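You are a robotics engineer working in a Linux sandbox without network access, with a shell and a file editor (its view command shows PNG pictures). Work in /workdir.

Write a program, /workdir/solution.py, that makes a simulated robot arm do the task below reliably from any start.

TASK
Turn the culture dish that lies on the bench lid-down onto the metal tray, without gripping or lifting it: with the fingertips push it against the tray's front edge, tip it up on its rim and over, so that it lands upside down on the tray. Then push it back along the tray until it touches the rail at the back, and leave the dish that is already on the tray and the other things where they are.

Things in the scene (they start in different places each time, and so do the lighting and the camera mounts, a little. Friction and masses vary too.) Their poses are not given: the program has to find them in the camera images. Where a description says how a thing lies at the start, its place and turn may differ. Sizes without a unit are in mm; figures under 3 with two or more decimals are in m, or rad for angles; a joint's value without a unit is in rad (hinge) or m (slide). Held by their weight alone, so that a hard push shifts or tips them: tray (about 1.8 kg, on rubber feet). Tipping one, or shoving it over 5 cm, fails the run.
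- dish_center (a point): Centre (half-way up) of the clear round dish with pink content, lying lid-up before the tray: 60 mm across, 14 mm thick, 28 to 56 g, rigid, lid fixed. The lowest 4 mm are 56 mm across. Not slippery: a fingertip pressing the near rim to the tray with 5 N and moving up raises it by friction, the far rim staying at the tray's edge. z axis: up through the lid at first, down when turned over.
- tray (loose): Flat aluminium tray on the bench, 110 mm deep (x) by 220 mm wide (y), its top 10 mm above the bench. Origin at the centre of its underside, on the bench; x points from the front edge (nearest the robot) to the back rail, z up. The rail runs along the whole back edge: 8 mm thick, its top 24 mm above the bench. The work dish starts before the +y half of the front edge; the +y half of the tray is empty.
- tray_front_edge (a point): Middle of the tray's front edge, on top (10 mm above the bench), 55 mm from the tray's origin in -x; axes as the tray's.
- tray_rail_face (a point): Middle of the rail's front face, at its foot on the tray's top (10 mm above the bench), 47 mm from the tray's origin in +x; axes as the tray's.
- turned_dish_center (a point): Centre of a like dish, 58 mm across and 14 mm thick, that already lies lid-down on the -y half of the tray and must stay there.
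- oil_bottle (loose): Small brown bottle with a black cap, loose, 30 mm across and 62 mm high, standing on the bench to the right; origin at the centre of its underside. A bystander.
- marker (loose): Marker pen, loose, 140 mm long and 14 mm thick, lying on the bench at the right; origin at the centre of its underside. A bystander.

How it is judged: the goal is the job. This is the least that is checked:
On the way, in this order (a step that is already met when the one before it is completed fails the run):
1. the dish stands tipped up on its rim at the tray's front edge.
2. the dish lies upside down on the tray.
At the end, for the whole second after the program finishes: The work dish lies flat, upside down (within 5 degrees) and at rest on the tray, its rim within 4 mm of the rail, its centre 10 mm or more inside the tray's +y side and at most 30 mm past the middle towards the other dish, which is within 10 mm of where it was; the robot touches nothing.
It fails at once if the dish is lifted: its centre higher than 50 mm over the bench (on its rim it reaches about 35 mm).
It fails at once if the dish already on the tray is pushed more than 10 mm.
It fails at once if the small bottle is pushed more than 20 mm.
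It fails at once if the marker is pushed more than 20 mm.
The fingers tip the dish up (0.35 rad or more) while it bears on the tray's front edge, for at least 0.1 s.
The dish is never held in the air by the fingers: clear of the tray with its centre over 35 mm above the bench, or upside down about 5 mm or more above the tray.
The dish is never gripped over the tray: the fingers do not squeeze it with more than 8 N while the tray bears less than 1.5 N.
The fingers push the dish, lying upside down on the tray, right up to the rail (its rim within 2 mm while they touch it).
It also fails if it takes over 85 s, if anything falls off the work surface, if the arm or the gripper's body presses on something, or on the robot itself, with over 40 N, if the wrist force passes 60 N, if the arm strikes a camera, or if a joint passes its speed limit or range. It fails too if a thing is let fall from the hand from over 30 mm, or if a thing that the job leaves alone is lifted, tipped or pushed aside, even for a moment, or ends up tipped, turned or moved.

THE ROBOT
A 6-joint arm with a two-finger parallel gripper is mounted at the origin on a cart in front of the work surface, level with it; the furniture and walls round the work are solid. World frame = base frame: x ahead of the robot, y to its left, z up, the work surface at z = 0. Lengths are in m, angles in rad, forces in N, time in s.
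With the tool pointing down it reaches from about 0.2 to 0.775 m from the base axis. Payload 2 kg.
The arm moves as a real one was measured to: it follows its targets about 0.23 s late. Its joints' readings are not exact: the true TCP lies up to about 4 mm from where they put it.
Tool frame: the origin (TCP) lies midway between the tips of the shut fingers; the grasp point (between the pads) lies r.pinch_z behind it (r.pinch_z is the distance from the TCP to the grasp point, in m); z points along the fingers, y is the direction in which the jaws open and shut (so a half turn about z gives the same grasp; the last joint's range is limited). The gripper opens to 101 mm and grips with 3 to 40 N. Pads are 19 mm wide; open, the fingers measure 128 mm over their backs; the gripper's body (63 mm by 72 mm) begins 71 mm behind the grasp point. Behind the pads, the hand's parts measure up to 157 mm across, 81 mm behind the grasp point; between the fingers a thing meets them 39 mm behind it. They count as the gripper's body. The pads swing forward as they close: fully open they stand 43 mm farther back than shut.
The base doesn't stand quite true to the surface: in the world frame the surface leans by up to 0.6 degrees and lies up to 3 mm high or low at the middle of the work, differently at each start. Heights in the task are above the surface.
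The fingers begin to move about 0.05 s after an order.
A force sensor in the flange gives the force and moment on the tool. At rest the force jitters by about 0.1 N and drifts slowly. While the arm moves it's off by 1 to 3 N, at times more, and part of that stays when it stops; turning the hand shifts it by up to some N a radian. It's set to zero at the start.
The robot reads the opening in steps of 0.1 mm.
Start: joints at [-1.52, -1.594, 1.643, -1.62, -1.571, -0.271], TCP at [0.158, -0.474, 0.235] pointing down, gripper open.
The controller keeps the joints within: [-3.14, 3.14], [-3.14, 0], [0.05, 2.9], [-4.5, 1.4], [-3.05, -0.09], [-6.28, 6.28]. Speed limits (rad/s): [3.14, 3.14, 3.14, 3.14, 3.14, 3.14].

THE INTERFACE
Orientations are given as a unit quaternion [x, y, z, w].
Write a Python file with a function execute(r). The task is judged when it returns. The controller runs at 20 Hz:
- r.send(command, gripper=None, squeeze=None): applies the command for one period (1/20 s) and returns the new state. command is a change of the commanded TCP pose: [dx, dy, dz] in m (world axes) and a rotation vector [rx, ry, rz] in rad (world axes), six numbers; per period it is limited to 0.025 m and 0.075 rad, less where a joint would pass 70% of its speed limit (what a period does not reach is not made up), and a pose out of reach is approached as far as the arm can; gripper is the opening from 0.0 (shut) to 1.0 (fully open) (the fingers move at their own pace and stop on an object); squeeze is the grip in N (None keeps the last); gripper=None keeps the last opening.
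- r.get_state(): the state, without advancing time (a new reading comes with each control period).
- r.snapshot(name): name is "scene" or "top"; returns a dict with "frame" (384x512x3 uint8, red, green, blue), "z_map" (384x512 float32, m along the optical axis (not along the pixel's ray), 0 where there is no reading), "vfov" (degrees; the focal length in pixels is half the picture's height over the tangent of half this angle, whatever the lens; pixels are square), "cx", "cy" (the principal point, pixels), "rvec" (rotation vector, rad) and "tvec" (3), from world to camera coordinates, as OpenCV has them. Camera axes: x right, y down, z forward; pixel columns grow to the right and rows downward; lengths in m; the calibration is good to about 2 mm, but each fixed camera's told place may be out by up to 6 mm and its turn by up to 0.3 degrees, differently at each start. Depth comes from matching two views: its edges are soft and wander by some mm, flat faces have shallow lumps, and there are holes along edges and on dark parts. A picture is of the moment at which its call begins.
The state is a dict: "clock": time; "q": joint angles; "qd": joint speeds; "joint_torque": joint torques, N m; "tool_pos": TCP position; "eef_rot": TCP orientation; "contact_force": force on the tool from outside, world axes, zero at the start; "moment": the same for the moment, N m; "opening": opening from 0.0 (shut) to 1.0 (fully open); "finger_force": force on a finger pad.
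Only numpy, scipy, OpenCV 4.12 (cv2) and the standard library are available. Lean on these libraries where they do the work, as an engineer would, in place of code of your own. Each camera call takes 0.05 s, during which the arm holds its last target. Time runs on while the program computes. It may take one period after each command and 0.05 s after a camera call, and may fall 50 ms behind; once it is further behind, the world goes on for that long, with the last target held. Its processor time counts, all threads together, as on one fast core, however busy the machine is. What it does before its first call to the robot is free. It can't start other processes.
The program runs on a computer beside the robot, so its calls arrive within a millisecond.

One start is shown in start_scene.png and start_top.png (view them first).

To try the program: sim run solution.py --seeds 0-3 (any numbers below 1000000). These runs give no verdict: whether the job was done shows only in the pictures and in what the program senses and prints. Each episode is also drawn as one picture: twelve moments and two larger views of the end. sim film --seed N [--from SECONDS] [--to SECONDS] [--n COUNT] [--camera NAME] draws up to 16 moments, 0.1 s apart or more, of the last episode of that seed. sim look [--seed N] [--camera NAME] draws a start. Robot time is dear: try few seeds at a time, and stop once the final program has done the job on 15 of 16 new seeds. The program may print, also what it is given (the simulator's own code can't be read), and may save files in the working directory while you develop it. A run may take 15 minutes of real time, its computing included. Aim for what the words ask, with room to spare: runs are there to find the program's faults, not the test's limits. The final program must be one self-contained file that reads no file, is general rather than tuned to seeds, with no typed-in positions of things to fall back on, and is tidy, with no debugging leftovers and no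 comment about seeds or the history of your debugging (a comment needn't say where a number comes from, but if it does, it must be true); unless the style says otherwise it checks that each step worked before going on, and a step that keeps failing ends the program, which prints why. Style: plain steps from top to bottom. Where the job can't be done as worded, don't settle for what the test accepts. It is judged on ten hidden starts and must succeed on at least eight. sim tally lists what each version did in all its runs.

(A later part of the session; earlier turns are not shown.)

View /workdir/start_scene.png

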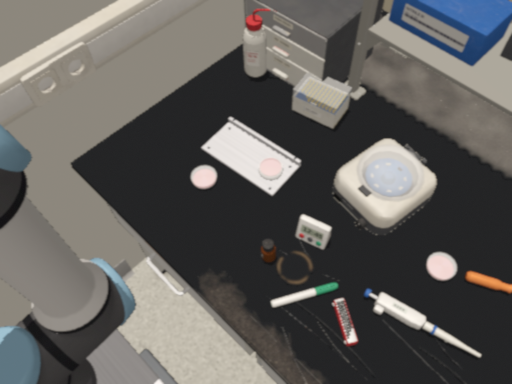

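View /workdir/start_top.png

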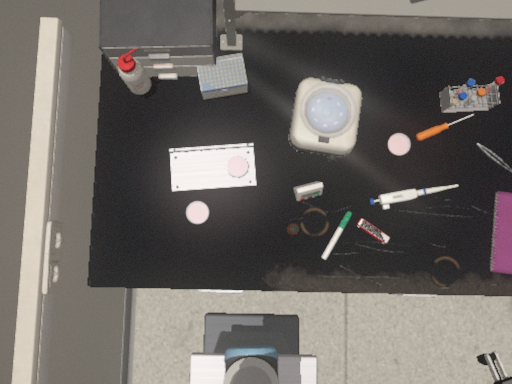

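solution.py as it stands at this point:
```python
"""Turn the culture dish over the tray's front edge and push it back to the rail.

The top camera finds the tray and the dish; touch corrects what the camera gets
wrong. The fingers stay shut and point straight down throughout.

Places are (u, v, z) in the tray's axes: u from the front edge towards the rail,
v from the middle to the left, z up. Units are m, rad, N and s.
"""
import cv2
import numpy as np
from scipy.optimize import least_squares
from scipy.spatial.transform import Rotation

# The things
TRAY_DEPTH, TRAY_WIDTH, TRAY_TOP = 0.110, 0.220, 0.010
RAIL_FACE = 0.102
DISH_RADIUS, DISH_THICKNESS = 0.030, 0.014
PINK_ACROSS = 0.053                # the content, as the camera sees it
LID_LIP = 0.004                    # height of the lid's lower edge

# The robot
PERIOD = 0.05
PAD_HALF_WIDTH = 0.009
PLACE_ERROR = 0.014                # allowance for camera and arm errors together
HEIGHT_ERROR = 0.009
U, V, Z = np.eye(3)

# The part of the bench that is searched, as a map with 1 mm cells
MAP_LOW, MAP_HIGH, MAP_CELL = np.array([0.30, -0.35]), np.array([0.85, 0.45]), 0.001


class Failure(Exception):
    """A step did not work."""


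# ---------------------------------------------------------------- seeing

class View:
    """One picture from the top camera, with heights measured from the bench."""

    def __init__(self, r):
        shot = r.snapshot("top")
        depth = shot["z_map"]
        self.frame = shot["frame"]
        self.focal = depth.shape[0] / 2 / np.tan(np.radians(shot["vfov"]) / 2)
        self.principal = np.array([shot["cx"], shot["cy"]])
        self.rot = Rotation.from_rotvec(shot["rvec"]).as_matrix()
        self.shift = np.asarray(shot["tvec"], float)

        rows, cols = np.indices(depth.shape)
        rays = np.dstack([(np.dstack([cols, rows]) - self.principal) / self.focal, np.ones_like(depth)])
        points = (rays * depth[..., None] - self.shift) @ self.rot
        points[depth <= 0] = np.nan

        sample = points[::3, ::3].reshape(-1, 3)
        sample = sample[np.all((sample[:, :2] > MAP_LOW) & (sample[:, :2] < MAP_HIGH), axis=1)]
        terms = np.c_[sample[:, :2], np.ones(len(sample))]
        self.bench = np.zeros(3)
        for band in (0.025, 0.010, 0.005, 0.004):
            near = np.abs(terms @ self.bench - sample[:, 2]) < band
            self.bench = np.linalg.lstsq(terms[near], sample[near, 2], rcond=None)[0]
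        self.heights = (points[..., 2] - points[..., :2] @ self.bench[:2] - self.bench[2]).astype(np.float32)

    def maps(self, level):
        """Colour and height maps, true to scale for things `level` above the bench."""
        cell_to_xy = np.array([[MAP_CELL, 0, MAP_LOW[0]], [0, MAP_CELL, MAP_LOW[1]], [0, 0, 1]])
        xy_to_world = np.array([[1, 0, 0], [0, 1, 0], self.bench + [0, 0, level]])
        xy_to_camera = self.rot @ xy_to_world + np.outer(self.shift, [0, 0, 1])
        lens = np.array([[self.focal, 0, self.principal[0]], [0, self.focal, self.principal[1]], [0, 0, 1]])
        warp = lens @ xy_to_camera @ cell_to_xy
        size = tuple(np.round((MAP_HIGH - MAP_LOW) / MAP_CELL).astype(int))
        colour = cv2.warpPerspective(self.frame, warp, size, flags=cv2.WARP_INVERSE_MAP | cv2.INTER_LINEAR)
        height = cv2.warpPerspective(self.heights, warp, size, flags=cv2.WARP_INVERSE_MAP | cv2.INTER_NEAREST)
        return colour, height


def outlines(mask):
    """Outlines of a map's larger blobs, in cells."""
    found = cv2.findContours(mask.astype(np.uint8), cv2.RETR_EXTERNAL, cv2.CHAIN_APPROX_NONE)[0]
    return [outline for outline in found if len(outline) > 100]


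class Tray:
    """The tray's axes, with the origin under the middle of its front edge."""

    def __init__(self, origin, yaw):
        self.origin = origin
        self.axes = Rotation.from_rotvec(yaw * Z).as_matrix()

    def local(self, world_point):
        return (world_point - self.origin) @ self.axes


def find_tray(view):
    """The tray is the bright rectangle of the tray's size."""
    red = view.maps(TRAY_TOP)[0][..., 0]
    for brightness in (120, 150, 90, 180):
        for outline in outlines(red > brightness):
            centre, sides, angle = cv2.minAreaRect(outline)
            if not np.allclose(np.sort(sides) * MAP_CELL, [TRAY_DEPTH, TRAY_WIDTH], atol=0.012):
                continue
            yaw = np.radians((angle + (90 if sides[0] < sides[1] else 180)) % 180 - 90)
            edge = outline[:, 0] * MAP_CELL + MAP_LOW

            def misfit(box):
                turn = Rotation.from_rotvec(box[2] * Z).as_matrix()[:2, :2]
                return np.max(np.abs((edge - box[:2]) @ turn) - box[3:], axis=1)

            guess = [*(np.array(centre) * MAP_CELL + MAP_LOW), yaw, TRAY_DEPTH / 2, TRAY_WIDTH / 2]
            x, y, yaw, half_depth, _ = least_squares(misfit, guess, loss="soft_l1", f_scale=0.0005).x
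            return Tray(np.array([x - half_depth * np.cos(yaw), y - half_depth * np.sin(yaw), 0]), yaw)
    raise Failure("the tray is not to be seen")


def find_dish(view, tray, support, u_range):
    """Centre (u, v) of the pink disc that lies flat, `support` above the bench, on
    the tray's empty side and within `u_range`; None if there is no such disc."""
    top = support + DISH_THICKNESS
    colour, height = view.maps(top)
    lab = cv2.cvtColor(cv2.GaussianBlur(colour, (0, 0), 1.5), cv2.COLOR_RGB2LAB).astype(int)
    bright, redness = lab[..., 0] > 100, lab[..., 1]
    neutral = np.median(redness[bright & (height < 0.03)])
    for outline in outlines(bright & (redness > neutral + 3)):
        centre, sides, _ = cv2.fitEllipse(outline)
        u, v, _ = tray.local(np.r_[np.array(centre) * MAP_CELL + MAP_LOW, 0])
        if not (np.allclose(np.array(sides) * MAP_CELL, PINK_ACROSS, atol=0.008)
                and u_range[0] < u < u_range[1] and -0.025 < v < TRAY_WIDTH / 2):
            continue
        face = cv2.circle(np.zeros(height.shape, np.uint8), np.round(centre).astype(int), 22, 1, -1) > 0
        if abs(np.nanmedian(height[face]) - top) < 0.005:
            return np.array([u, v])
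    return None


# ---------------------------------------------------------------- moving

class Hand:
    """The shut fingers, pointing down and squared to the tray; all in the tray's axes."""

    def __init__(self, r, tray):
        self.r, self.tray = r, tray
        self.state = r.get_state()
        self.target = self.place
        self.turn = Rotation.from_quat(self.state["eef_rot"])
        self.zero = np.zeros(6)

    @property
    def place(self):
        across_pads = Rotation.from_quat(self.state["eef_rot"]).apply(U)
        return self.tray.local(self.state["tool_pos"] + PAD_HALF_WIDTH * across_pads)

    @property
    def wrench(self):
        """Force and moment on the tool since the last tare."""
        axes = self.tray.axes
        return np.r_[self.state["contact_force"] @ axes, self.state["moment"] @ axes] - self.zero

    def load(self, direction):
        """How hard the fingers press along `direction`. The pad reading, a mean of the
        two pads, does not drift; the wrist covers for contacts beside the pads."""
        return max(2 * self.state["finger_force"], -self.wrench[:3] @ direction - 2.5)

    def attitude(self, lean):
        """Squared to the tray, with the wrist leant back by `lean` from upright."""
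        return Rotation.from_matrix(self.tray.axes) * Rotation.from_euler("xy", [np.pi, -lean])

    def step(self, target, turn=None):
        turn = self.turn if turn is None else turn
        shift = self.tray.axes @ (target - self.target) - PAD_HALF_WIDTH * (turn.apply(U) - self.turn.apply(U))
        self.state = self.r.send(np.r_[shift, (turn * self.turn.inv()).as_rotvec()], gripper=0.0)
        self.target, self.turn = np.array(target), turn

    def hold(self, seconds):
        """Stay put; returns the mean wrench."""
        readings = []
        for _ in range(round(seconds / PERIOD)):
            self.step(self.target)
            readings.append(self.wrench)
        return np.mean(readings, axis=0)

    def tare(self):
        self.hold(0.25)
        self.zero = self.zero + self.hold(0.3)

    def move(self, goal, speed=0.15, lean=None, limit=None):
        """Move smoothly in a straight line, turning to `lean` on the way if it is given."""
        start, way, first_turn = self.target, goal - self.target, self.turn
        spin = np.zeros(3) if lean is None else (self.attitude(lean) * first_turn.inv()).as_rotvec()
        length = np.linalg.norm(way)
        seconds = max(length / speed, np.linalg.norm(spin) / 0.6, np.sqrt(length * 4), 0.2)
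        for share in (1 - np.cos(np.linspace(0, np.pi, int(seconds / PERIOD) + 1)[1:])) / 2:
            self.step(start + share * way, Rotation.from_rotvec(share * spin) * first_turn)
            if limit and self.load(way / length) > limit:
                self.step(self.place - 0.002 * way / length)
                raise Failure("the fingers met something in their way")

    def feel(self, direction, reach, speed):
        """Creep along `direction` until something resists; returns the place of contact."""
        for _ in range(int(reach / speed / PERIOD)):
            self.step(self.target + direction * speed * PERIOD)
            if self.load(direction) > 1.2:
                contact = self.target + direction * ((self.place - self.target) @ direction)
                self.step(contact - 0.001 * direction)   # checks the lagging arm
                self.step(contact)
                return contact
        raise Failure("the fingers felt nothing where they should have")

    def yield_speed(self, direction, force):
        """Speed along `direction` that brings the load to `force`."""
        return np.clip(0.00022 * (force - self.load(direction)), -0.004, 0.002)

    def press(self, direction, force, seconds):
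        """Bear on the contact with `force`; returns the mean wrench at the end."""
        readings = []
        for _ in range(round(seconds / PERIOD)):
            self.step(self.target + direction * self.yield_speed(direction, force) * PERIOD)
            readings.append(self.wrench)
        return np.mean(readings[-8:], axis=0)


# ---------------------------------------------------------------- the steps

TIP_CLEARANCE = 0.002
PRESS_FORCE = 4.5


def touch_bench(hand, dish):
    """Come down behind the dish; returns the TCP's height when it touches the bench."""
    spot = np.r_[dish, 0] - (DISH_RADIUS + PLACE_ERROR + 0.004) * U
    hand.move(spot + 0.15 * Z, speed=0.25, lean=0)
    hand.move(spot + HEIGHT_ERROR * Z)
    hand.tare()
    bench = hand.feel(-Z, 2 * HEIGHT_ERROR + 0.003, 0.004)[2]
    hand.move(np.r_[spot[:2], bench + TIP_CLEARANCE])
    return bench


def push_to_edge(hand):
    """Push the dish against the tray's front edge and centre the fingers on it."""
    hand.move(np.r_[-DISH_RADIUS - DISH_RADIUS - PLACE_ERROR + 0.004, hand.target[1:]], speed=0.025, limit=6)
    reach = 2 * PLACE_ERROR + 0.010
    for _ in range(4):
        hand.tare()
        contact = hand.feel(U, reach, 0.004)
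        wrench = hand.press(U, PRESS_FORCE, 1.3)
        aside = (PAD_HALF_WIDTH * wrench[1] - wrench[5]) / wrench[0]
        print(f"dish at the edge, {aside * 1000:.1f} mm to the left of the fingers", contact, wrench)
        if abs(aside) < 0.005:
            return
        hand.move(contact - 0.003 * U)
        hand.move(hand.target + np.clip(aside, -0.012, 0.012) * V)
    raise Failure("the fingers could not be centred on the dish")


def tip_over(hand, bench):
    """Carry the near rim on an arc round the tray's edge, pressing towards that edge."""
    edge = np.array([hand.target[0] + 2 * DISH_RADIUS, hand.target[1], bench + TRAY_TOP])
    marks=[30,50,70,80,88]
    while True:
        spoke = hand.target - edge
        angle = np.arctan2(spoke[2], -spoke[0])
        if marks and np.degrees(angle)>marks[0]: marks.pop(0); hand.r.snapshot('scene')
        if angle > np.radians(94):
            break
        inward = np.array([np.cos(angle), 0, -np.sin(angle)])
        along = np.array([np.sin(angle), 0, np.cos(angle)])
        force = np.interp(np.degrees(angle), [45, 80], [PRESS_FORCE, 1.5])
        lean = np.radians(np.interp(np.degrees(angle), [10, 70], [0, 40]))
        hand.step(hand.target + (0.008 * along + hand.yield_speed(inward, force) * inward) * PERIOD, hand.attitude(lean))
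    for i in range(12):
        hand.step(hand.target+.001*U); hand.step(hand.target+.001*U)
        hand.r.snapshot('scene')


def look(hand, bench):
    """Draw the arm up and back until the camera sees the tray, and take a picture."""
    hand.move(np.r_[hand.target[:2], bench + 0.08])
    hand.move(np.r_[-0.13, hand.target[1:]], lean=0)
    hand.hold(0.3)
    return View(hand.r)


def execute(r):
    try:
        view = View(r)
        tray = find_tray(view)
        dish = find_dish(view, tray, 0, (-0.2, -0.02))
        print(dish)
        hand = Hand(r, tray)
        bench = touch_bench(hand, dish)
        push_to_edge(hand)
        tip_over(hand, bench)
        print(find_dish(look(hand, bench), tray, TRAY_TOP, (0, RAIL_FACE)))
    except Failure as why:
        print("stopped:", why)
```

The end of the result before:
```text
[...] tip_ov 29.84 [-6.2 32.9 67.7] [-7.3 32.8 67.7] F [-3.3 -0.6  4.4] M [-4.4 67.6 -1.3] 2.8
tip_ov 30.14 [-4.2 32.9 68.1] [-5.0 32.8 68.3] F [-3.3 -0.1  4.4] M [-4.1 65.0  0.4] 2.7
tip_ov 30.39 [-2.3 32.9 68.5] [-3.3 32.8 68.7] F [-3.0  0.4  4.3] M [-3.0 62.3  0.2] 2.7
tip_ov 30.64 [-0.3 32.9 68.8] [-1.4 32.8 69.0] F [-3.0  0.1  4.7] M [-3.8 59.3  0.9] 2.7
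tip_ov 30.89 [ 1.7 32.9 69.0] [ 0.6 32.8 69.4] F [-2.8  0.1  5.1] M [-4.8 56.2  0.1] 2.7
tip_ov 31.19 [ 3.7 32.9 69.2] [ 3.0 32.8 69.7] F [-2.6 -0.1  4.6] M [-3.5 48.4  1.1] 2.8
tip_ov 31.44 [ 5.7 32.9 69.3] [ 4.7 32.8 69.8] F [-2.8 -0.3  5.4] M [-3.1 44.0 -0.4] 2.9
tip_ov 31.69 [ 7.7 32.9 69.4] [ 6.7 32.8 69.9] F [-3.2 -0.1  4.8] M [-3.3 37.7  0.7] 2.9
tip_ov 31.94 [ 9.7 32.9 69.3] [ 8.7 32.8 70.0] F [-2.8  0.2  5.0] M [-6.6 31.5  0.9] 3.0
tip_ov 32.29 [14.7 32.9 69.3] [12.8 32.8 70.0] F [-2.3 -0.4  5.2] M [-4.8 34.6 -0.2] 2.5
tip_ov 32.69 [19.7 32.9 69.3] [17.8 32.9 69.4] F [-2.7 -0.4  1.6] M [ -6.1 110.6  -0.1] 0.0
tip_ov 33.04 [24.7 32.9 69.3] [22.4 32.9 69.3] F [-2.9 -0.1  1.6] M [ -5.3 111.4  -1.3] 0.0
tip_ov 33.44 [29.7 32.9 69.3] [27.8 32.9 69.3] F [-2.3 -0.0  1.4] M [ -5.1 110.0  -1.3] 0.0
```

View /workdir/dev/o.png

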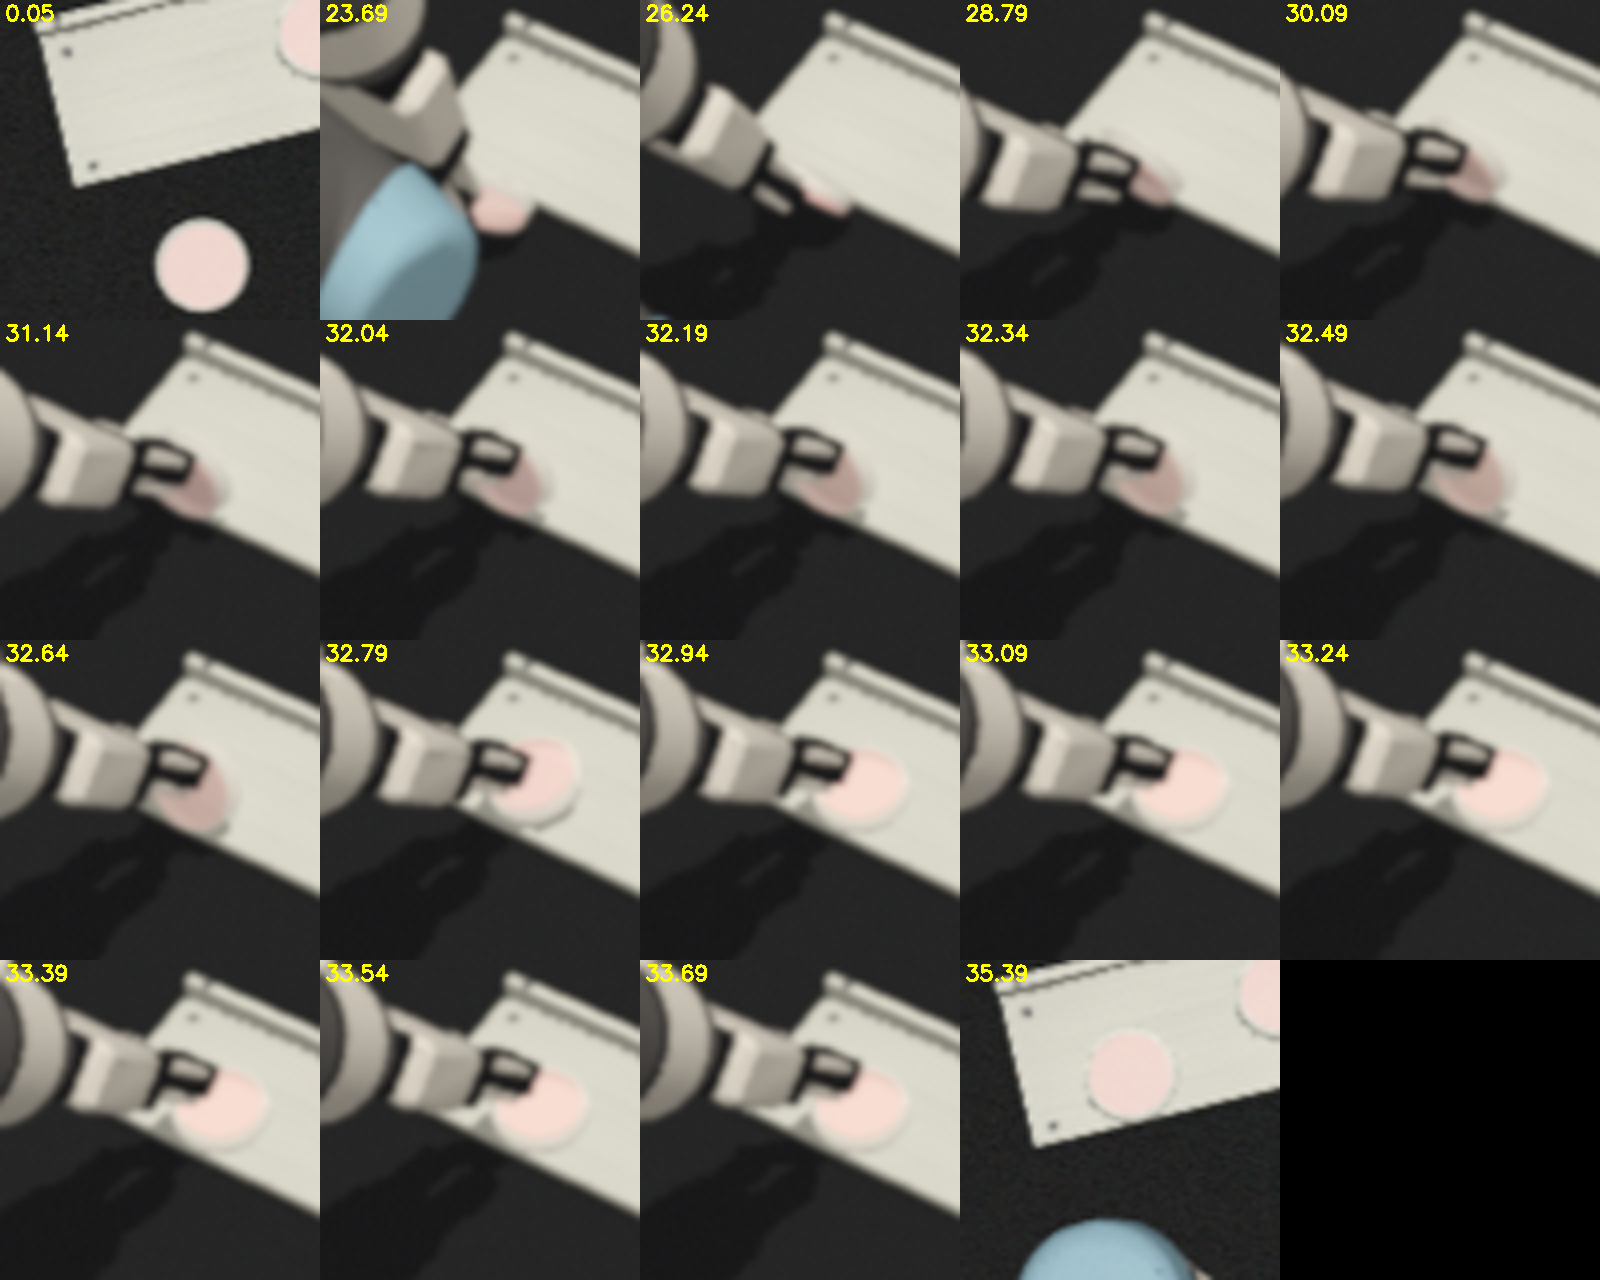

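```bash
cd /workdir; cat solution.py > dev/e4.py; cat >> dev/e4.py <<'E'
def execute(r):
    view=View(r); tray=find_tray(view); h=Hand(r,tray)
    for sg in (1,-1):
        spot=np.array([.022,sg*.132,0]); h.move(spot+.12*Z,speed=.25,lean=0); h.move(spot+.009*Z); h.tare()
        b=h.feel(-Z,.02,.004)[2]; h.move(np.r_[spot[:2],b+.003]); h.tare()
        c=h.feel(-sg*V,.03,.004); w=h.press(-sg*V,2,1.0)
        print(sg,b,np.round(c*1e3,2),np.round(h.place*1e3,2),np.round(w,3),h.state['finger_force'],h.state['opening'])
        h.move(h.target+sg*.005*V); h.move(h.target+.1*Z)
E
sim run dev/e4.py --seeds 1
```

```text
seed 1: ran (23.8 s)
  peaks (forces smoothed over 0.04 s; joint_speed as a share of its limit): {'wrist_N': 6.17, 'joint_speed': 0.33}
  printed:
    1 -0.00046080617902944667 [ 22.   115.89   2.54] [ 21.99 115.95   2.54] [-0.151  1.582  0.248  0.379 -0.006  0.006] 0.5884460386550927 -0.0
    -1 -0.0008166383684926298 [  22.   -131.88    2.18] [  21.99 -131.9     2.15] [ 0.255 -0.763 -0.259 -0.224 -0.097 -0.006] 0.5934036325561465 -0.0
seed 1 drawn, picture: /workdir/pics/film_10_1.png
1 run
```

```bash
cd /workdir; python3 - <<'E'
s=open('solution.py').read()
a=s.index("# The robot");b=s.index("# The part of the bench")
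s=s[:a]+'''# The robot
PERIOD = 0.05
PAD_HALF_WIDTH = 0.009             # from the TCP to the toe
TIPS_HALF_THICKNESS = 0.0137       # from the TCP to the back of a shut finger
PLACE_ERROR = 0.016                # allowance for camera and arm errors together
HEIGHT_ERROR = 0.009
U, V, Z = np.eye(3)

'''+s[b:]
s=s.replace("LID_LIP = 0.004                    # height of the lid's lower edge\n","")
s=s.replace('''wrong. The fingers stay shut and point straight down throughout.
''','''wrong. The fingers stay shut throughout and work with their "toe", the edge of
the fingertips that faces the tray.
''')
a=s.index("# ---------------------------------------------------------------- moving")
s=s[:a]+'''# ---------------------------------------------------------------- moving

class Hand:
    """Moves the toe of the shut fingers; all in the tray's axes."""

    def __init__(self, r, tray):
        self.r, self.tray = r, tray
        self.state = r.get_state()
        self.target = self.place
        self.turn = Rotation.from_quat(self.state["eef_rot"])
        self.wrist_zero = np.zeros(3)

    @property
    def place(self):
        across_pads = Rotation.from_quat(self.state["eef_rot"]).apply(U)
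        return self.tray.local(self.state["tool_pos"] + PAD_HALF_WIDTH * across_pads)

    def attitude(self, lean):
        """Squared to the tray, with the wrist leant back from upright by `lean`."""
        return Rotation.from_matrix(self.tray.axes) * Rotation.from_euler("xy", [np.pi, -lean])

    def load(self, direction):
        """How hard the fingers press along `direction`. The pad reading is half the load
        and does not drift; the wrist, less an allowance for its drift, backs it up."""
        wrist = (self.wrist_zero - self.state["contact_force"]) @ self.tray.axes @ direction
        return max(2 * self.state["finger_force"], wrist - 7.0)

    def step(self, target, turn=None):
        """One control period."""
        turn = self.turn if turn is None else turn
        shift = self.tray.axes @ (target - self.target) - PAD_HALF_WIDTH * (turn.apply(U) - self.turn.apply(U))
        self.state = self.r.send(np.r_[shift, (turn * self.turn.inv()).as_rotvec()], gripper=0.0)
        self.target, self.turn = np.array(target), turn

    def settle(self):
        """Let the arm catch up, clear of everything, and zero the wrist force."""
        for _ in range(8):
            self.step(self.target)
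        self.wrist_zero = np.array(self.state["contact_force"])

    def move(self, goal, speed=0.15, lean=None, guarded=False):
        """Move smoothly in a straight line, turning to `lean` on the way if it is given."""
        start, way, first_turn = self.target, goal - self.target, self.turn
        spin = np.zeros(3) if lean is None else (self.attitude(lean) * first_turn.inv()).as_rotvec()
        length = np.linalg.norm(way)
        seconds = max(length / speed, np.linalg.norm(spin) / 0.6, np.sqrt(4 * length), 0.2)
        for share in (1 - np.cos(np.linspace(0, np.pi, int(seconds / PERIOD) + 1)[1:])) / 2:
            self.step(start + share * way, Rotation.from_rotvec(share * spin) * first_turn)
            if guarded and self.load(way / length) > 5.0:
                self.step(self.place - 0.003 * way / length)
                raise Failure("the fingers met something in their way")

    def move_to_height(self, z, **options):
        self.move(np.r_[self.target[:2], z], **options)

    def feel(self, direction, reach, what):
        """Creep along `direction` until `what` resists; returns the place of contact."""
        creep = 0.004 * PERIOD
        self.settle()
        for _ in range(int(reach / creep)):
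            self.step(self.target + creep * direction)
            if self.load(direction) > 1.0:
                contact = self.target + direction * ((self.place - self.target) @ direction)
                self.step(contact - 0.001 * direction)   # brakes the lagging arm
                self.step(contact)
                return contact
        raise Failure(f"the fingers did not feel {what}")

    def bearing_speed(self, direction, force):
        """Speed along `direction` that brings the load to `force`."""
        return np.clip(0.0003 * (force - self.load(direction)), -0.004, 0.002)

    def press(self, direction, force, what):
        """Bear on `what` with `force`, and check that it holds."""
        for _ in range(20):
            self.step(self.target + self.bearing_speed(direction, force) * PERIOD * direction)
        if self.load(direction) < force / 2:
            raise Failure(f"{what} gave way")


# ---------------------------------------------------------------- the steps
# `offset` is what must be added to a place seen by the camera, with its height
# above the bench, to put the toe there. The touches fill it in.

def touch_bench(hand, spot, expected, doubt):
    """Come down on the bench at `spot`, then hover just over it; returns its height."""
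    hand.move(np.r_[spot, expected + 0.04], lean=0)
    hand.move_to_height(expected + doubt, speed=0.05, guarded=True)
    bench = hand.feel(-Z, 2 * doubt + 0.003, "the bench")[2]
    hand.move_to_height(bench + 0.002)
    return bench


def touch_tray_side(hand):
    """Touch the bench beside the tray, then the tray's left side; returns the offset."""
    side = TRAY_WIDTH / 2 + TIPS_HALF_THICKNESS
    spot = np.array([0.022, side + PLACE_ERROR])
    hand.move(np.r_[spot, 0.12], speed=0.25, lean=0)
    bench = touch_bench(hand, spot, 0.0, HEIGHT_ERROR)
    contact = hand.feel(-V, 2 * PLACE_ERROR + 0.003, "the tray's side")
    hand.move(contact + 0.004 * V)
    hand.move_to_height(bench + 0.04)
    return np.array([0.0, contact[1] - side, bench])


def push_to_edge(hand, dish, offset):
    """Push the dish against the tray's front edge; returns the completed offset."""
    spot = dish + offset[:2] - [DISH_RADIUS + PLACE_ERROR, 0]
    bench = touch_bench(hand, spot, offset[2], 0.003)
    pressed = -2 * DISH_RADIUS
    near = max(pressed + offset[0] - PLACE_ERROR, spot[0]) + 0.002
    hand.move(np.r_[near, hand.target[1:]], speed=0.02, guarded=True)
    contact = hand.feel(U, 2 * PLACE_ERROR + 0.003, "the dish meet the tray")
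    hand.press(U, 4.0, "the dish at the tray's edge")
    return np.array([contact[0] - pressed, offset[1], bench])


def tip_over(hand, offset):
    """Carry the near rim on an arc round the tray's edge, pressing towards that edge.
    Returns False if the dish slips off the fingers before it stands.

    The hand leans back on the way, so that the fingertips' end faces come behind
    the dish. Near the top the load is eased and the fingers leave level: pressing
    on a dish that is past its balance would shoot its foot off the tray."""
    edge = np.array([offset[0], hand.target[1], offset[2] + TRAY_TOP])
    speed, angle, untouched = 0.008, 0.0, 0.0
    while angle < 115:
        spoke = hand.target - edge
        angle = np.degrees(np.arctan2(spoke[2], -spoke[0]))
        inward = -spoke / np.linalg.norm(spoke)
        along = np.cross(inward, V)

        untouched = untouched + PERIOD if hand.load(inward) < 0.2 else 0.0
        if untouched > 1.0 and angle < 75:
            return False

        force = np.interp(angle, [45, 80], [4.0, 1.5])
        lean = np.radians(np.interp(angle, [10, 70], [0, 40]))
        narrowing = np.interp(angle, [0, 20, 40, 60], [0.05, 0.09, 0.07, -0.06])   # of the arc, per length
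        velocity = speed * (along + narrowing * inward) + hand.bearing_speed(inward, force) * inward
        if angle > 75:
            velocity[2] = max(velocity[2], 0.0)
        hand.step(hand.target + velocity * PERIOD, hand.attitude(lean))
    return True


def push_to_rail(hand, dish, offset):
    """Push the turned dish along the tray until the rail stops it."""
    behind = np.r_[dish, TRAY_TOP + 0.004] + offset - (DISH_RADIUS + 0.006) * U
    pressed = RAIL_FACE - 2 * DISH_RADIUS + offset[0]
    hand.move(behind + 0.03 * Z)
    hand.move(behind, speed=0.05, guarded=True)
    hand.move(np.r_[max(pressed - 0.005, behind[0] + 0.001), behind[1:]], speed=0.02, guarded=True)
    hand.feel(U, 0.014, "the dish meet the rail")
    hand.press(U, 3.0, "the dish at the rail")
    hand.move(hand.target - 0.008 * U)


def look(hand, offset):
    """Draw the arm up and back out of the camera's way, and take a picture."""
    hand.move_to_height(offset[2] + 0.075)
    hand.move(np.r_[-0.13, hand.target[1:]], lean=0)
    hand.settle()
    return View(hand.r)


def do_job(r):
    # 1. Find the tray and the dish.
    view = View(r)
    tray = find_tray(view)
    before_tray, on_tray = (-0.2, -0.02), (0.0, RAIL_FACE)
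    dish = find_dish(view, tray, 0.0, before_tray)
    if dish is None:
        raise Failure("no dish is to be seen before the tray")

    # 2. Correct the camera by touch.
    hand = Hand(r, tray)
    offset = touch_tray_side(hand)

    # 3. Push the dish to the edge and tip it over; once more if it slips back.
    for _ in range(2):
        offset = push_to_edge(hand, dish, offset)
        if tip_over(hand, offset):
            break
        print("the dish slipped off the fingers")
        hand.move(hand.target - 0.01 * U)
        dish = find_dish(look(hand, offset), tray, 0.0, before_tray)
        if dish is None:
            raise Failure("the dish slipped and does not lie flat before the tray")
    else:
        raise Failure("the dish keeps slipping off the fingers")
    dish = find_dish(look(hand, offset), tray, TRAY_TOP, on_tray)
    if dish is None:
        raise Failure("the dish did not land flat on the tray")
    print(f"turned over, centre {dish[0] * 1000:.0f} mm behind the front edge")

    # 4. Push it to the rail; once more if a gap shows.
    for _ in range(2):
        push_to_rail(hand, dish, offset)
        dish = find_dish(look(hand, offset), tray, TRAY_TOP, on_tray)
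        if dish is None:
            raise Failure("the dish no longer lies flat on the tray")
        gap = RAIL_FACE - DISH_RADIUS - dish[0]
        if gap < 0.003:
            print(f"done: gap to the rail {gap * 1000:.1f} mm, centre {dish[1] * 1000:.0f} mm left of the middle")
            return
    raise Failure("the dish does not stay at the rail")


def execute(r):
    try:
        do_job(r)
    except Failure as why:
        print("stopped:", why)
'''
open('solution.py','w').write(s)
w=open('dev/wrap.txt').read().replace("h.zero.copy()","np.r_[h.wrist_zero@h.tray.axes,0,0,0]")
open('dev/wrap.txt','w').write(w)
E
cat > dev/sum.py <<'E'
import pickle,sys,numpy as np,cv2;sys.path.insert(0,'.')
from solution import *
np.set_printoptions(precision=1,suppress=True,linewidth=200,floatmode='fixed')
class R:
    def __init__(s,x): s.x=x
    def snapshot(s,n): return s.x
rows=[]
for fn in sys.argv[1:]:
    log,shots,O,U,V=pickle.load(open(fn,'rb'));M=np.c_[U,V,[0,0,1]]
    L=[(c-O)@M*1e3 for t,c,s,z in log if t=='tip_over'];F=np.array([2*s['finger_force'] for t,c,s,z in log if t=='tip_over'])
    vs=[View(R(s[0])) for s in shots.values()];T=find_tray(vs[0]);d0=find_dish(vs[0],T,0,(-.2,-.02))*1e3
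    print(fn,'yaw %.0f'%np.degrees(np.arctan2(U[1],U[0])),'dish',d0,'err',L[0][:2]-[-60,d0[1]],'z0 %.1f'%L[0][2])
    L=np.array(L);e=L[0]+[59.6,0,7.6];a=np.degrees(np.arctan2(L[:,2]-e[2],e[0]-L[:,0]))
    print('   F',np.interp(np.arange(0,111,10),a,F),'min %.1f'%F[a<85].min(),'release %.1f'%a[F>.3].max(),'top %.1f'%(L[:,2].max()-L[0,2]+2), 'peaks',{t:round(max(2*s['finger_force'] for tt,c,s,z in log if tt==t),1) for t in set(l[0] for l in log)})
    T2=find_tray(vs[-1]);m=Tray(T.origin,0);m.axes=T.axes@np.diag([1,-1,1])
    o=[find_dish(v,m,.01,(0,.1)) for v in (vs[0],vs[-1])]
    print('   tray moved',(T2.origin-T.origin)*1e3,'other moved',None if o[0] is None or o[1] is None else (o[1]-o[0])*1e3,'seen',[None if (d:=find_dish(v,T,.01,(0,.1))) is None else d*1e3 for v in vs[1:]])
    c=((O[:2]-MAP_LOW)*1e3).astype(int)
    t=[np.rot90(v.maps(.02)[0][c[1]-150:c[1]+150,c[0]-120:c[0]+150,::-1])[:,::-1] for v in (vs[0],vs[min(1,len(vs)-1)],vs[-1])]
    rows.append(np.hstack(t))
if len(rows)%2: rows.append(rows[0]*0)
cv2.imwrite('dev/o.png',np.vstack([np.hstack(rows[i:i+2]) for i in range(0,len(rows),2)]))
E
rm dev/log_*; cat solution.py dev/wrap.txt > dev/run.py; sim run dev/run.py --seeds 0-3; python3 dev/sum.py dev/log_*
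```

View /workdir/dev/o.png

```text
seed 0: ran (49.9 s, 0.4 s of it while the program computed)
  peaks (forces smoothed over 0.04 s; joint_speed as a share of its limit): {'wrist_N': 6.69, 'joint_speed': 0.43}
  printed:
    turned over, centre 33 mm behind the front edge
    done: gap to the rail -1.5 mm, centre 61 mm left of the middle
    /workdir/dev/log_590_137.pkl
seed 1: ran (54.98 s, 0.28 s of it while the program computed)
  peaks (forces smoothed over 0.04 s; joint_speed as a share of its limit): {'wrist_N': 9.95, 'joint_speed': 0.47}
  printed:
    turned over, centre 30 mm behind the front edge
    done: gap to the rail -0.9 mm, centre 41 mm left of the middle
    /workdir/dev/log_625_133.pkl
seed 2: ran (51.25 s, 0.3 s of it while the program computed)
  peaks (forces smoothed over 0.04 s; joint_speed as a share of its limit): {'wrist_N': 9.18, 'joint_speed': 0.44}
  printed:
    turned over, centre 32 mm behind the front edge
    done: gap to the rail -1.1 mm, centre 57 mm left of the middle
    /workdir/dev/log_614_136.pkl
seed 3: ran (52.84 s, 0.34 s of it while the program computed)
  peaks (forces smoothed over 0.04 s; joint_speed as a share of its limit): {'wrist_N': 9.98, 'joint_speed': 0.48}
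  printed:
    turned over, centre 34 mm behind the front edge
    done: gap to the rail -0.9 mm, centre 36 mm left of the middle
    /workdir/dev/log_580_133.pkl
seed 0 drawn, picture: /workdir/pics/film_14_0.png
seed 1 drawn, picture: /workdir/pics/film_14_1.png
seed 2 drawn, picture: /workdir/pics/film_14_2.png
seed 3 drawn, picture: /workdir/pics/film_14_3.png
4 run
dev/log_580_133.pkl yaw 2 dish [-77.2  40.6] err [4.2 5.6] z0 -0.7
   F [2.7 4.1 4.3 6.3 7.3 5.4 3.1 1.6 1.0 1.3 0.6 0.0] min 1.0 release 100.4 top 70.7 peaks {'push_to_rail': 2.9, 'touch_tray_side': 2.0, 'push_to_edge': 4.0, 'look': 0.0, 'touch_bench': 10.2, 'tip_over': 7.6}
   tray moved [-0.1  0.0  0.0] other moved [ 0.1 -0.0] seen [array([33.9, 34.1]), array([72.9, 35.5])]
dev/log_590_137.pkl yaw -14 dish [-55.4  63.8] err [-0.5  0.0] z0 6.2
   F [2.8 3.9 4.2 4.1 6.6 5.3 2.9 1.8 1.1 1.3 0.7 0.0] min 0.9 release 99.9 top 69.5 peaks {'push_to_rail': 3.0, 'touch_tray_side': 2.5, 'push_to_edge': 3.5, 'look': 0.0, 'touch_bench': 6.3, 'tip_over': 6.6}
   tray moved [-0.0 -0.0  0.0] other moved [-0.0  0.1] seen [array([32.5, 62.0]), array([73.5, 60.8])]
dev/log_614_136.pkl yaw -12 dish [-62.5  54.3] err [-1.4 -1.6] z0 2.9
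   F [2.6 3.9 4.1 4.5 6.7 5.2 3.1 1.9 1.1 1.4 0.9 0.0] min 1.1 release 100.5 top 69.7 peaks {'push_to_rail': 2.7, 'touch_tray_side': 2.0, 'push_to_edge': 3.4, 'look': 0.0, 'touch_bench': 9.2, 'tip_over': 6.8}
   tray moved [ 0.0 -0.0  0.0] other moved [ 0.0 -0.1] seen [array([32.2, 56.5]), array([73.1, 56.9])]
dev/log_625_133.pkl yaw 13 dish [-71.7  40.8] err [ 5.6 -7.8] z0 2.9
   F [2.6 3.6 4.2 3.6 6.0 4.9 2.9 1.9 1.1 1.4 0.0 0.0] min 1.1 release 98.8 top 68.8 peaks {'push_to_rail': 2.6, 'touch_tray_side': 2.3, 'push_to_edge': 3.7, 'look': 0.0, 'touch_bench': 10.3, 'tip_over': 6.2}
   tray moved [-0.0 -0.0  0.0] other moved [0.1 0.0] seen [array([30.1, 39.9]), array([72.9, 40.6])]
```

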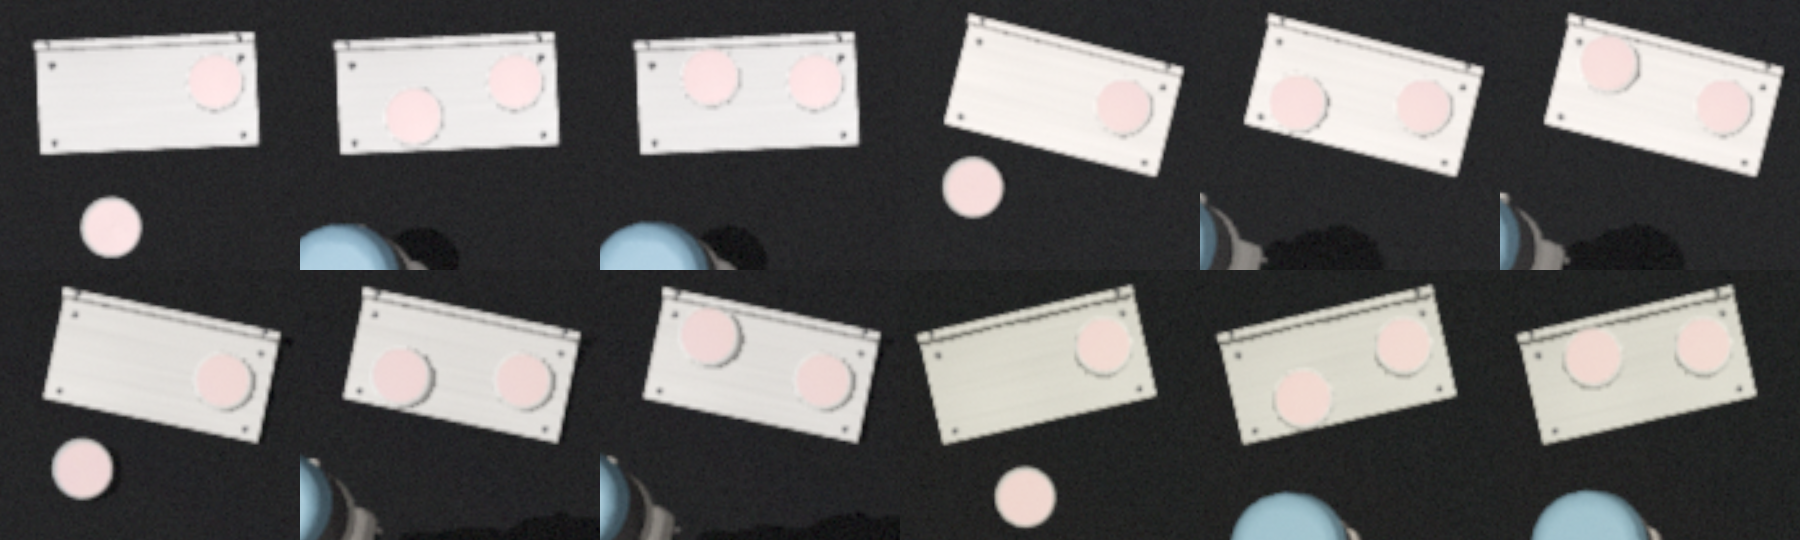

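```bash
cd /workdir; python3 - <<'E'
import pickle,glob,numpy as np
np.set_printoptions(precision=1,suppress=True,linewidth=220,floatmode='fixed')
A=np.arange(-5,101,5);print('  ',A*1.)
for fn in sorted(glob.glob('dev/log_*')):
    log,shots,O,U,V=pickle.load(open(fn,'rb'));M=np.c_[U,V,[0,0,1]]
    l=[x for x in log if x[0]=='tip_over'];P=np.array([(s['tool_pos']-O)@M*1e3 for t,c,s,z in l]);F=[2*s['finger_force'] for t,c,s,z in l]
    e=P[0]+[59.8,0,8];a=np.degrees(np.arctan2(P[:,2]-e[2],e[0]-P[:,0]))
    print('R ',np.interp(A,a,np.hypot(*(P-e)[:,[0,2]].T)));print('F ',np.array([' %4.1f'%x for x in np.interp(A,a,F)]).astype(float))
E
```

View /workdir/pics/film_14_0.png

```text
   [ -5.0   0.0   5.0  10.0  15.0  20.0  25.0  30.0  35.0  40.0  45.0  50.0  55.0  60.0  65.0  70.0  75.0  80.0  85.0  90.0  95.0 100.0]
R  [60.1 59.6 59.3 58.9 58.5 58.1 57.7 57.5 57.7 57.9 58.2 58.5 58.9 59.2 59.5 59.8 60.0 60.3 60.5 60.9 61.3 61.7]
F  [2.3 3.1 3.8 4.3 4.3 4.3 5.0 7.1 7.5 7.1 6.3 5.1 4.0 2.8 1.9 1.8 1.1 1.0 1.1 1.3 1.3 0.0]
R  [60.1 59.6 59.2 58.8 58.4 58.0 57.5 57.1 56.9 56.9 57.1 57.3 57.7 58.0 58.3 58.6 58.8 59.1 59.4 59.7 60.1 60.5]
F  [2.5 3.0 3.6 4.1 4.2 4.2 4.1 4.5 6.2 6.6 5.9 5.0 3.8 2.7 2.1 1.9 1.2 1.1 1.1 1.3 1.4 0.0]
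R  [60.0 59.5 59.1 58.7 58.4 57.9 57.4 57.1 56.9 57.0 57.2 57.5 57.8 58.1 58.5 58.7 59.0 59.3 59.6 60.0 60.4 60.8]
F  [2.3 2.9 3.6 4.2 4.1 4.1 4.1 5.3 6.7 6.6 6.0 4.9 3.9 2.8 2.2 1.9 1.2 1.1 1.3 1.4 1.4 0.0]
R  [60.1 59.6 59.1 58.6 58.2 57.7 57.3 56.8 56.5 56.4 56.5 56.7 57.0 57.3 57.6 57.9 58.2 58.5 58.7 59.1 59.5 59.9]
F  [2.3 2.7 3.3 3.7 4.0 4.4 3.7 3.9 5.3 6.1 5.7 4.6 3.6 2.8 2.2 2.1 1.3 1.1 1.2 1.5 1.5 0.0]
```

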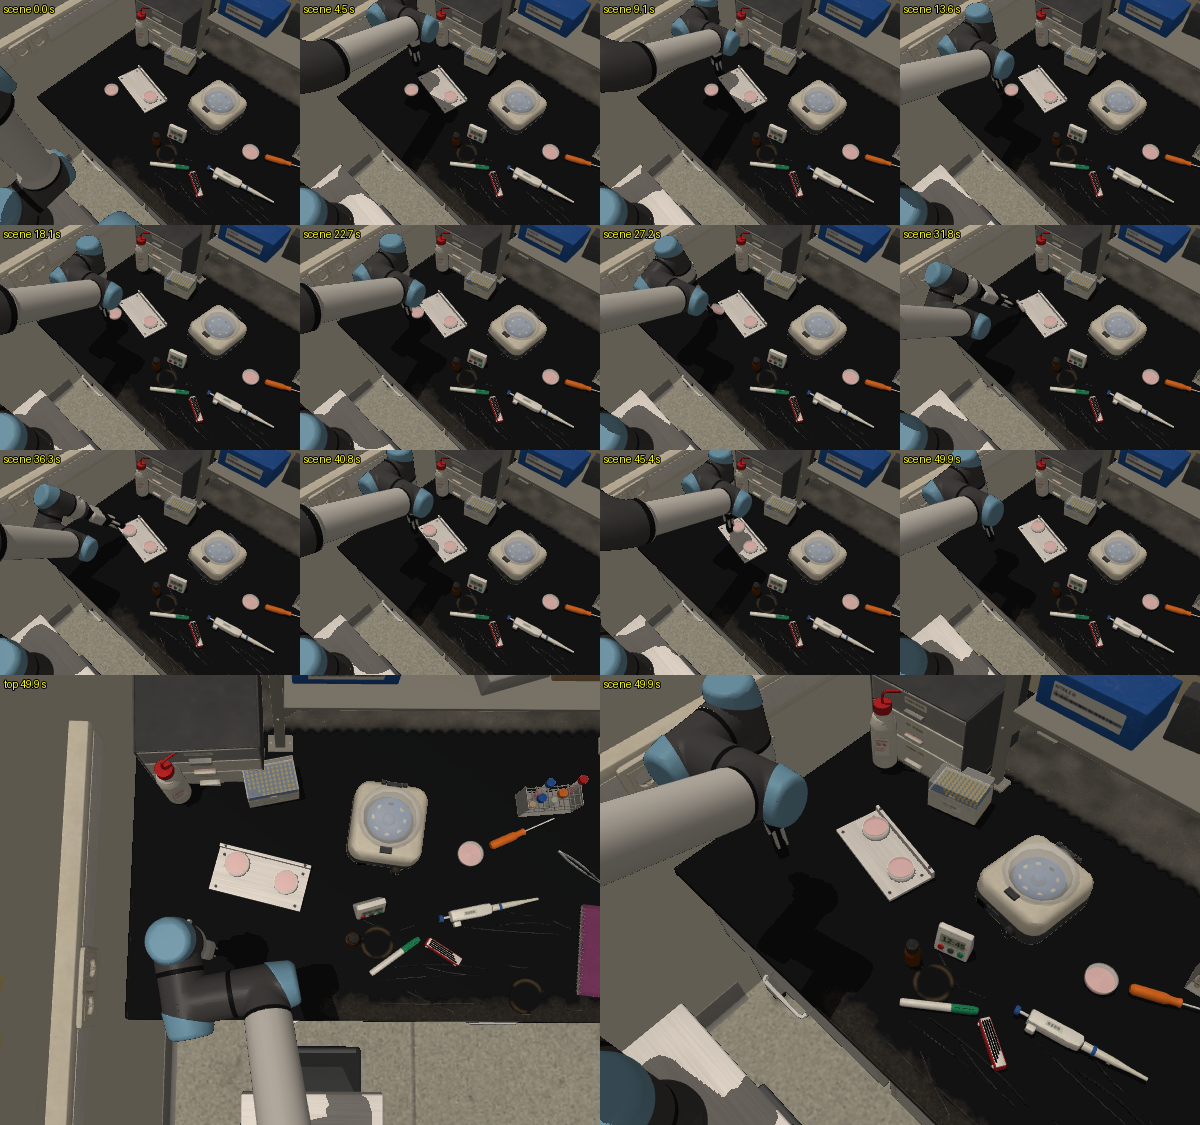

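```bash
cd /workdir; sed -i 's/np.interp(angle, \[0, 20, 40, 60\], \[0.05, 0.09, 0.07, -0.06\])/np.interp(angle, [22, 42], [0.08, -0.055])/; s/if gap < 0.003:/if gap < 0.002:/' solution.py
rm dev/log_*; cat solution.py dev/wrap.txt > dev/run.py; sim run dev/run.py --seeds 4-7 | grep -v drawn; python3 dev/sum.py dev/log_*
cat solution.py > dev/slip.py; cat >> dev/slip.py <<'E'
_b=Hand.bearing_speed; _t=tip_over; _n=[0]
def tip_over(hand,offset):
    _n[0]+=1
    Hand.bearing_speed=(lambda s,d,f: -0.004 if s.target[2]>offset[2]+.03 else _b(s,d,f)) if _n[0]==1 else _b
    x=_t(hand,offset); Hand.bearing_speed=_b; return x
E
sim run dev/slip.py --seeds 4
```

View /workdir/dev/o.png

```text
seed 4: ran (52.24 s, 0.24 s of it while the program computed)
  peaks (forces smoothed over 0.04 s; joint_speed as a share of its limit): {'wrist_N': 9.63, 'joint_speed': 0.45}
  printed:
    turned over, centre 36 mm behind the front edge
    done: gap to the rail -1.1 mm, centre 33 mm left of the middle
    /workdir/dev/log_594_134.pkl
seed 5: ran (52.78 s, 0.28 s of it while the program computed)
  peaks (forces smoothed over 0.04 s; joint_speed as a share of its limit): {'wrist_N': 9.94, 'joint_speed': 0.46}
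  printed:
    turned over, centre 31 mm behind the front edge
    done: gap to the rail -0.9 mm, centre 31 mm left of the middle
    /workdir/dev/log_628_120.pkl
seed 6: ran (50.28 s, 0.38 s of it while the program computed)
  peaks (forces smoothed over 0.04 s; joint_speed as a share of its limit): {'wrist_N': 11.51, 'joint_speed': 0.47}
  printed:
    turned over, centre 28 mm behind the front edge
    done: gap to the rail -1.4 mm, centre 56 mm left of the middle
    /workdir/dev/log_607_83.pkl
seed 7: ran (51.48 s, 0.23 s of it while the program computed)
  peaks (forces smoothed over 0.04 s; joint_speed as a share of its limit): {'wrist_N': 10.94, 'joint_speed': 0.46}
  printed:
    turned over, centre 34 mm behind the front edge
    done: gap to the rail -0.7 mm, centre 66 mm left of the middle
    /workdir/dev/log_575_111.pkl
4 run
dev/log_575_111.pkl yaw -8 dish [-71.1  62.5] err [2.1 0.4] z0 4.7
   F [3.0 4.4 4.2 4.9 4.4 3.1 2.4 1.9 1.1 1.5 0.3 0.0] min 1.1 release 99.7 top 70.0 peaks {'look': 0.0, 'touch_tray_side': 2.6, 'push_to_rail': 3.0, 'push_to_edge': 3.6, 'touch_bench': 11.0, 'tip_over': 5.2}
   tray moved [-0.0 -0.0  0.0] other moved [0.0 0.1] seen [array([34.0, 66.2]), array([72.7, 66.1])]
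dev/log_594_134.pkl yaw -12 dish [-61.6  37.5] err [8.5 0.8] z0 5.5
   F [3.0 4.3 4.2 3.4 3.9 2.8 2.5 2.0 1.2 1.5 1.1 0.0] min 1.2 release 102.2 top 69.1 peaks {'look': 0.0, 'touch_tray_side': 2.7, 'push_to_rail': 2.5, 'push_to_edge': 3.5, 'touch_bench': 9.9, 'tip_over': 4.6}
   tray moved [ 0.0 -0.0  0.0] other moved [0.0 0.0] seen [array([35.8, 32.4]), array([73.1, 33.3])]
dev/log_607_83.pkl yaw -3 dish [-50.5  50.7] err [3.6 2.6] z0 5.5
   F [3.1 4.3 4.1 3.3 3.7 2.9 2.4 1.9 1.2 1.5 0.0 0.0] min 1.2 release 98.9 top 69.0 peaks {'look': 0.0, 'touch_tray_side': 2.4, 'push_to_rail': 3.1, 'push_to_edge': 3.7, 'touch_bench': 11.7, 'tip_over': 4.6}
   tray moved [0.1 0.1 0.0] other moved [ 0.0 -0.2] seen [array([28.4, 53.6]), array([73.4, 55.9])]
dev/log_628_120.pkl yaw -6 dish [-78.6  38.1] err [4.0 1.4] z0 2.9
   F [3.2 4.5 4.1 3.5 4.0 2.9 2.5 2.1 1.3 1.6 1.0 0.0] min 1.3 release 100.3 top 69.4 peaks {'look': 0.0, 'touch_tray_side': 2.3, 'push_to_rail': 2.6, 'push_to_edge': 3.6, 'touch_bench': 10.0, 'tip_over': 4.7}
   tray moved [0.1 0.0 0.0] other moved [0.1 0.1] seen [array([31.1, 31.9]), array([72.9, 30.7])]
seed 4: ran (67.35 s)
  peaks (forces smoothed over 0.04 s; joint_speed as a share of its limit): {'wrist_N': 9.6, 'joint_speed': 0.45}
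  printed:
    the dish slipped off the fingers
    turned over, centre 35 mm behind the front edge
    done: gap to the rail -1.1 mm, centre 26 mm left of the middle
seed 4 drawn, picture: /workdir/pics/film_19_4.png
1 run
```

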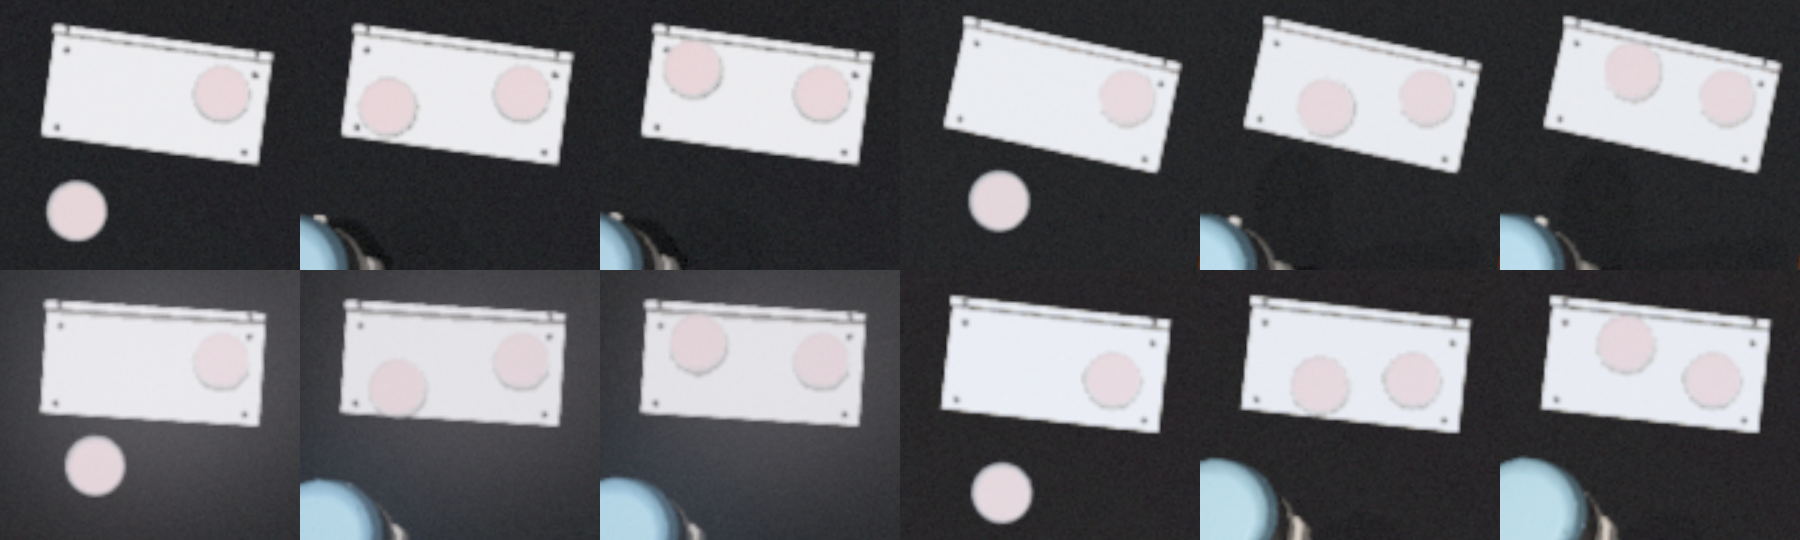

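```bash
cd /workdir; cat > dev/t3.py <<'E'
import pickle,sys,glob;sys.path.insert(0,'.')
from solution import *
np.set_printoptions(precision=1,suppress=True,linewidth=200)
class R:
    def __init__(s,x): s.x=x
    def snapshot(s,n): return s.x
for fn in sorted(glob.glob('dev/log_*')):
    shots=pickle.load(open(fn,'rb'))[1]
    for i,(s,) in enumerate(shots.values()):
        v=View(R(s))
        if i==0: T=find_tray(v)
        sup=.01*(i>0); d=find_dish(v,T,sup,(-.2,.1)); c,h=v.maps(sup+.014)
        lab=cv2.cvtColor(cv2.GaussianBlur(c,(0,0),1.5),cv2.COLOR_RGB2LAB).astype(int);b=lab[...,0]>100;a=lab[...,1];n=np.median(a[b&(h<.03)])
        cc=((T.origin+T.axes@np.r_[d,0])[:2]-MAP_LOW)*1e3
        m=cv2.circle(np.zeros(h.shape,'u1'),cc.astype(int),22,1,-1)>0
        sz=[np.array(e[1]) for o in outlines(b&(a>n+3)) if np.linalg.norm((e:=cv2.fitEllipse(o))[0]-cc)<3]
        print(fn,i,n,'dish a',np.percentile(a[m]-n,[5,50]),'L',np.median(lab[...,0][m]),'size',sz,'h err %.1f'%(1e3*(np.nanmedian(h[m])-sup-.014)))
    ok=[]
    for g in (.6,.75,1.1,1.2):
        s=dict(list(shots.values())[-1][0]);s['frame']=np.clip(s['frame']*g,0,255).astype('u1');v=View(R(s))
        ok.append((g,find_tray(v) is not None,find_dish(v,T,.01,(0,.1)) is not None))
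    print(ok)
E
python3 dev/t3.py
```

```text
dev/log_575_111.pkl 0 128.0 dish a [6. 7.] L 221.0 size [array([52.3, 52.5])] h err 1.8
dev/log_575_111.pkl 1 128.0 dish a [6. 7.] L 222.0 size [array([52.2, 52.3])] h err 1.5
dev/log_575_111.pkl 2 128.0 dish a [6. 7.] L 222.0 size [array([52.5, 52.9])] h err 2.8
[(0.6, True, True), (0.75, True, True), (1.1, True, True), (1.2, True, False)]
dev/log_594_134.pkl 0 128.0 dish a [5. 5.] L 222.0 size [array([50.5, 50.8])] h err 1.2
dev/log_594_134.pkl 1 128.0 dish a [5. 5.] L 223.0 size [array([50.2, 50.7])] h err 2.2
dev/log_594_134.pkl 2 128.0 dish a [5. 6.] L 223.0 size [array([50.5, 51.4])] h err 0.5
[(0.6, True, False), (0.75, True, True), (1.1, True, True), (1.2, True, False)]
dev/log_607_83.pkl 0 129.0 dish a [4. 5.] L 221.0 size [array([49. , 49.9])] h err 1.5
dev/log_607_83.pkl 1 129.0 dish a [4. 5.] L 220.0 size [array([48.2, 49. ])] h err 2.1
dev/log_607_83.pkl 2 129.0 dish a [4. 5.] L 219.0 size [array([48.5, 49.5])] h err 3.1
[(0.6, True, False), (0.75, True, False), (1.1, True, True), (1.2, True, False)]
dev/log_628_120.pkl 0 128.0 dish a [5. 5.] L 224.0 size [array([50. , 51.3])] h err 2.1
dev/log_628_120.pkl 1 129.0 dish a [4. 4.] L 223.0 size [array([48.1, 48.3])] h err 0.6
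dev/log_628_120.pkl 2 129.0 dish a [4. 5.] L 223.0 size [array([48., 49.])] h err 3.2
[(0.6, True, False), (0.75, True, True), (1.1, True, True), (1.2, True, False)]
```

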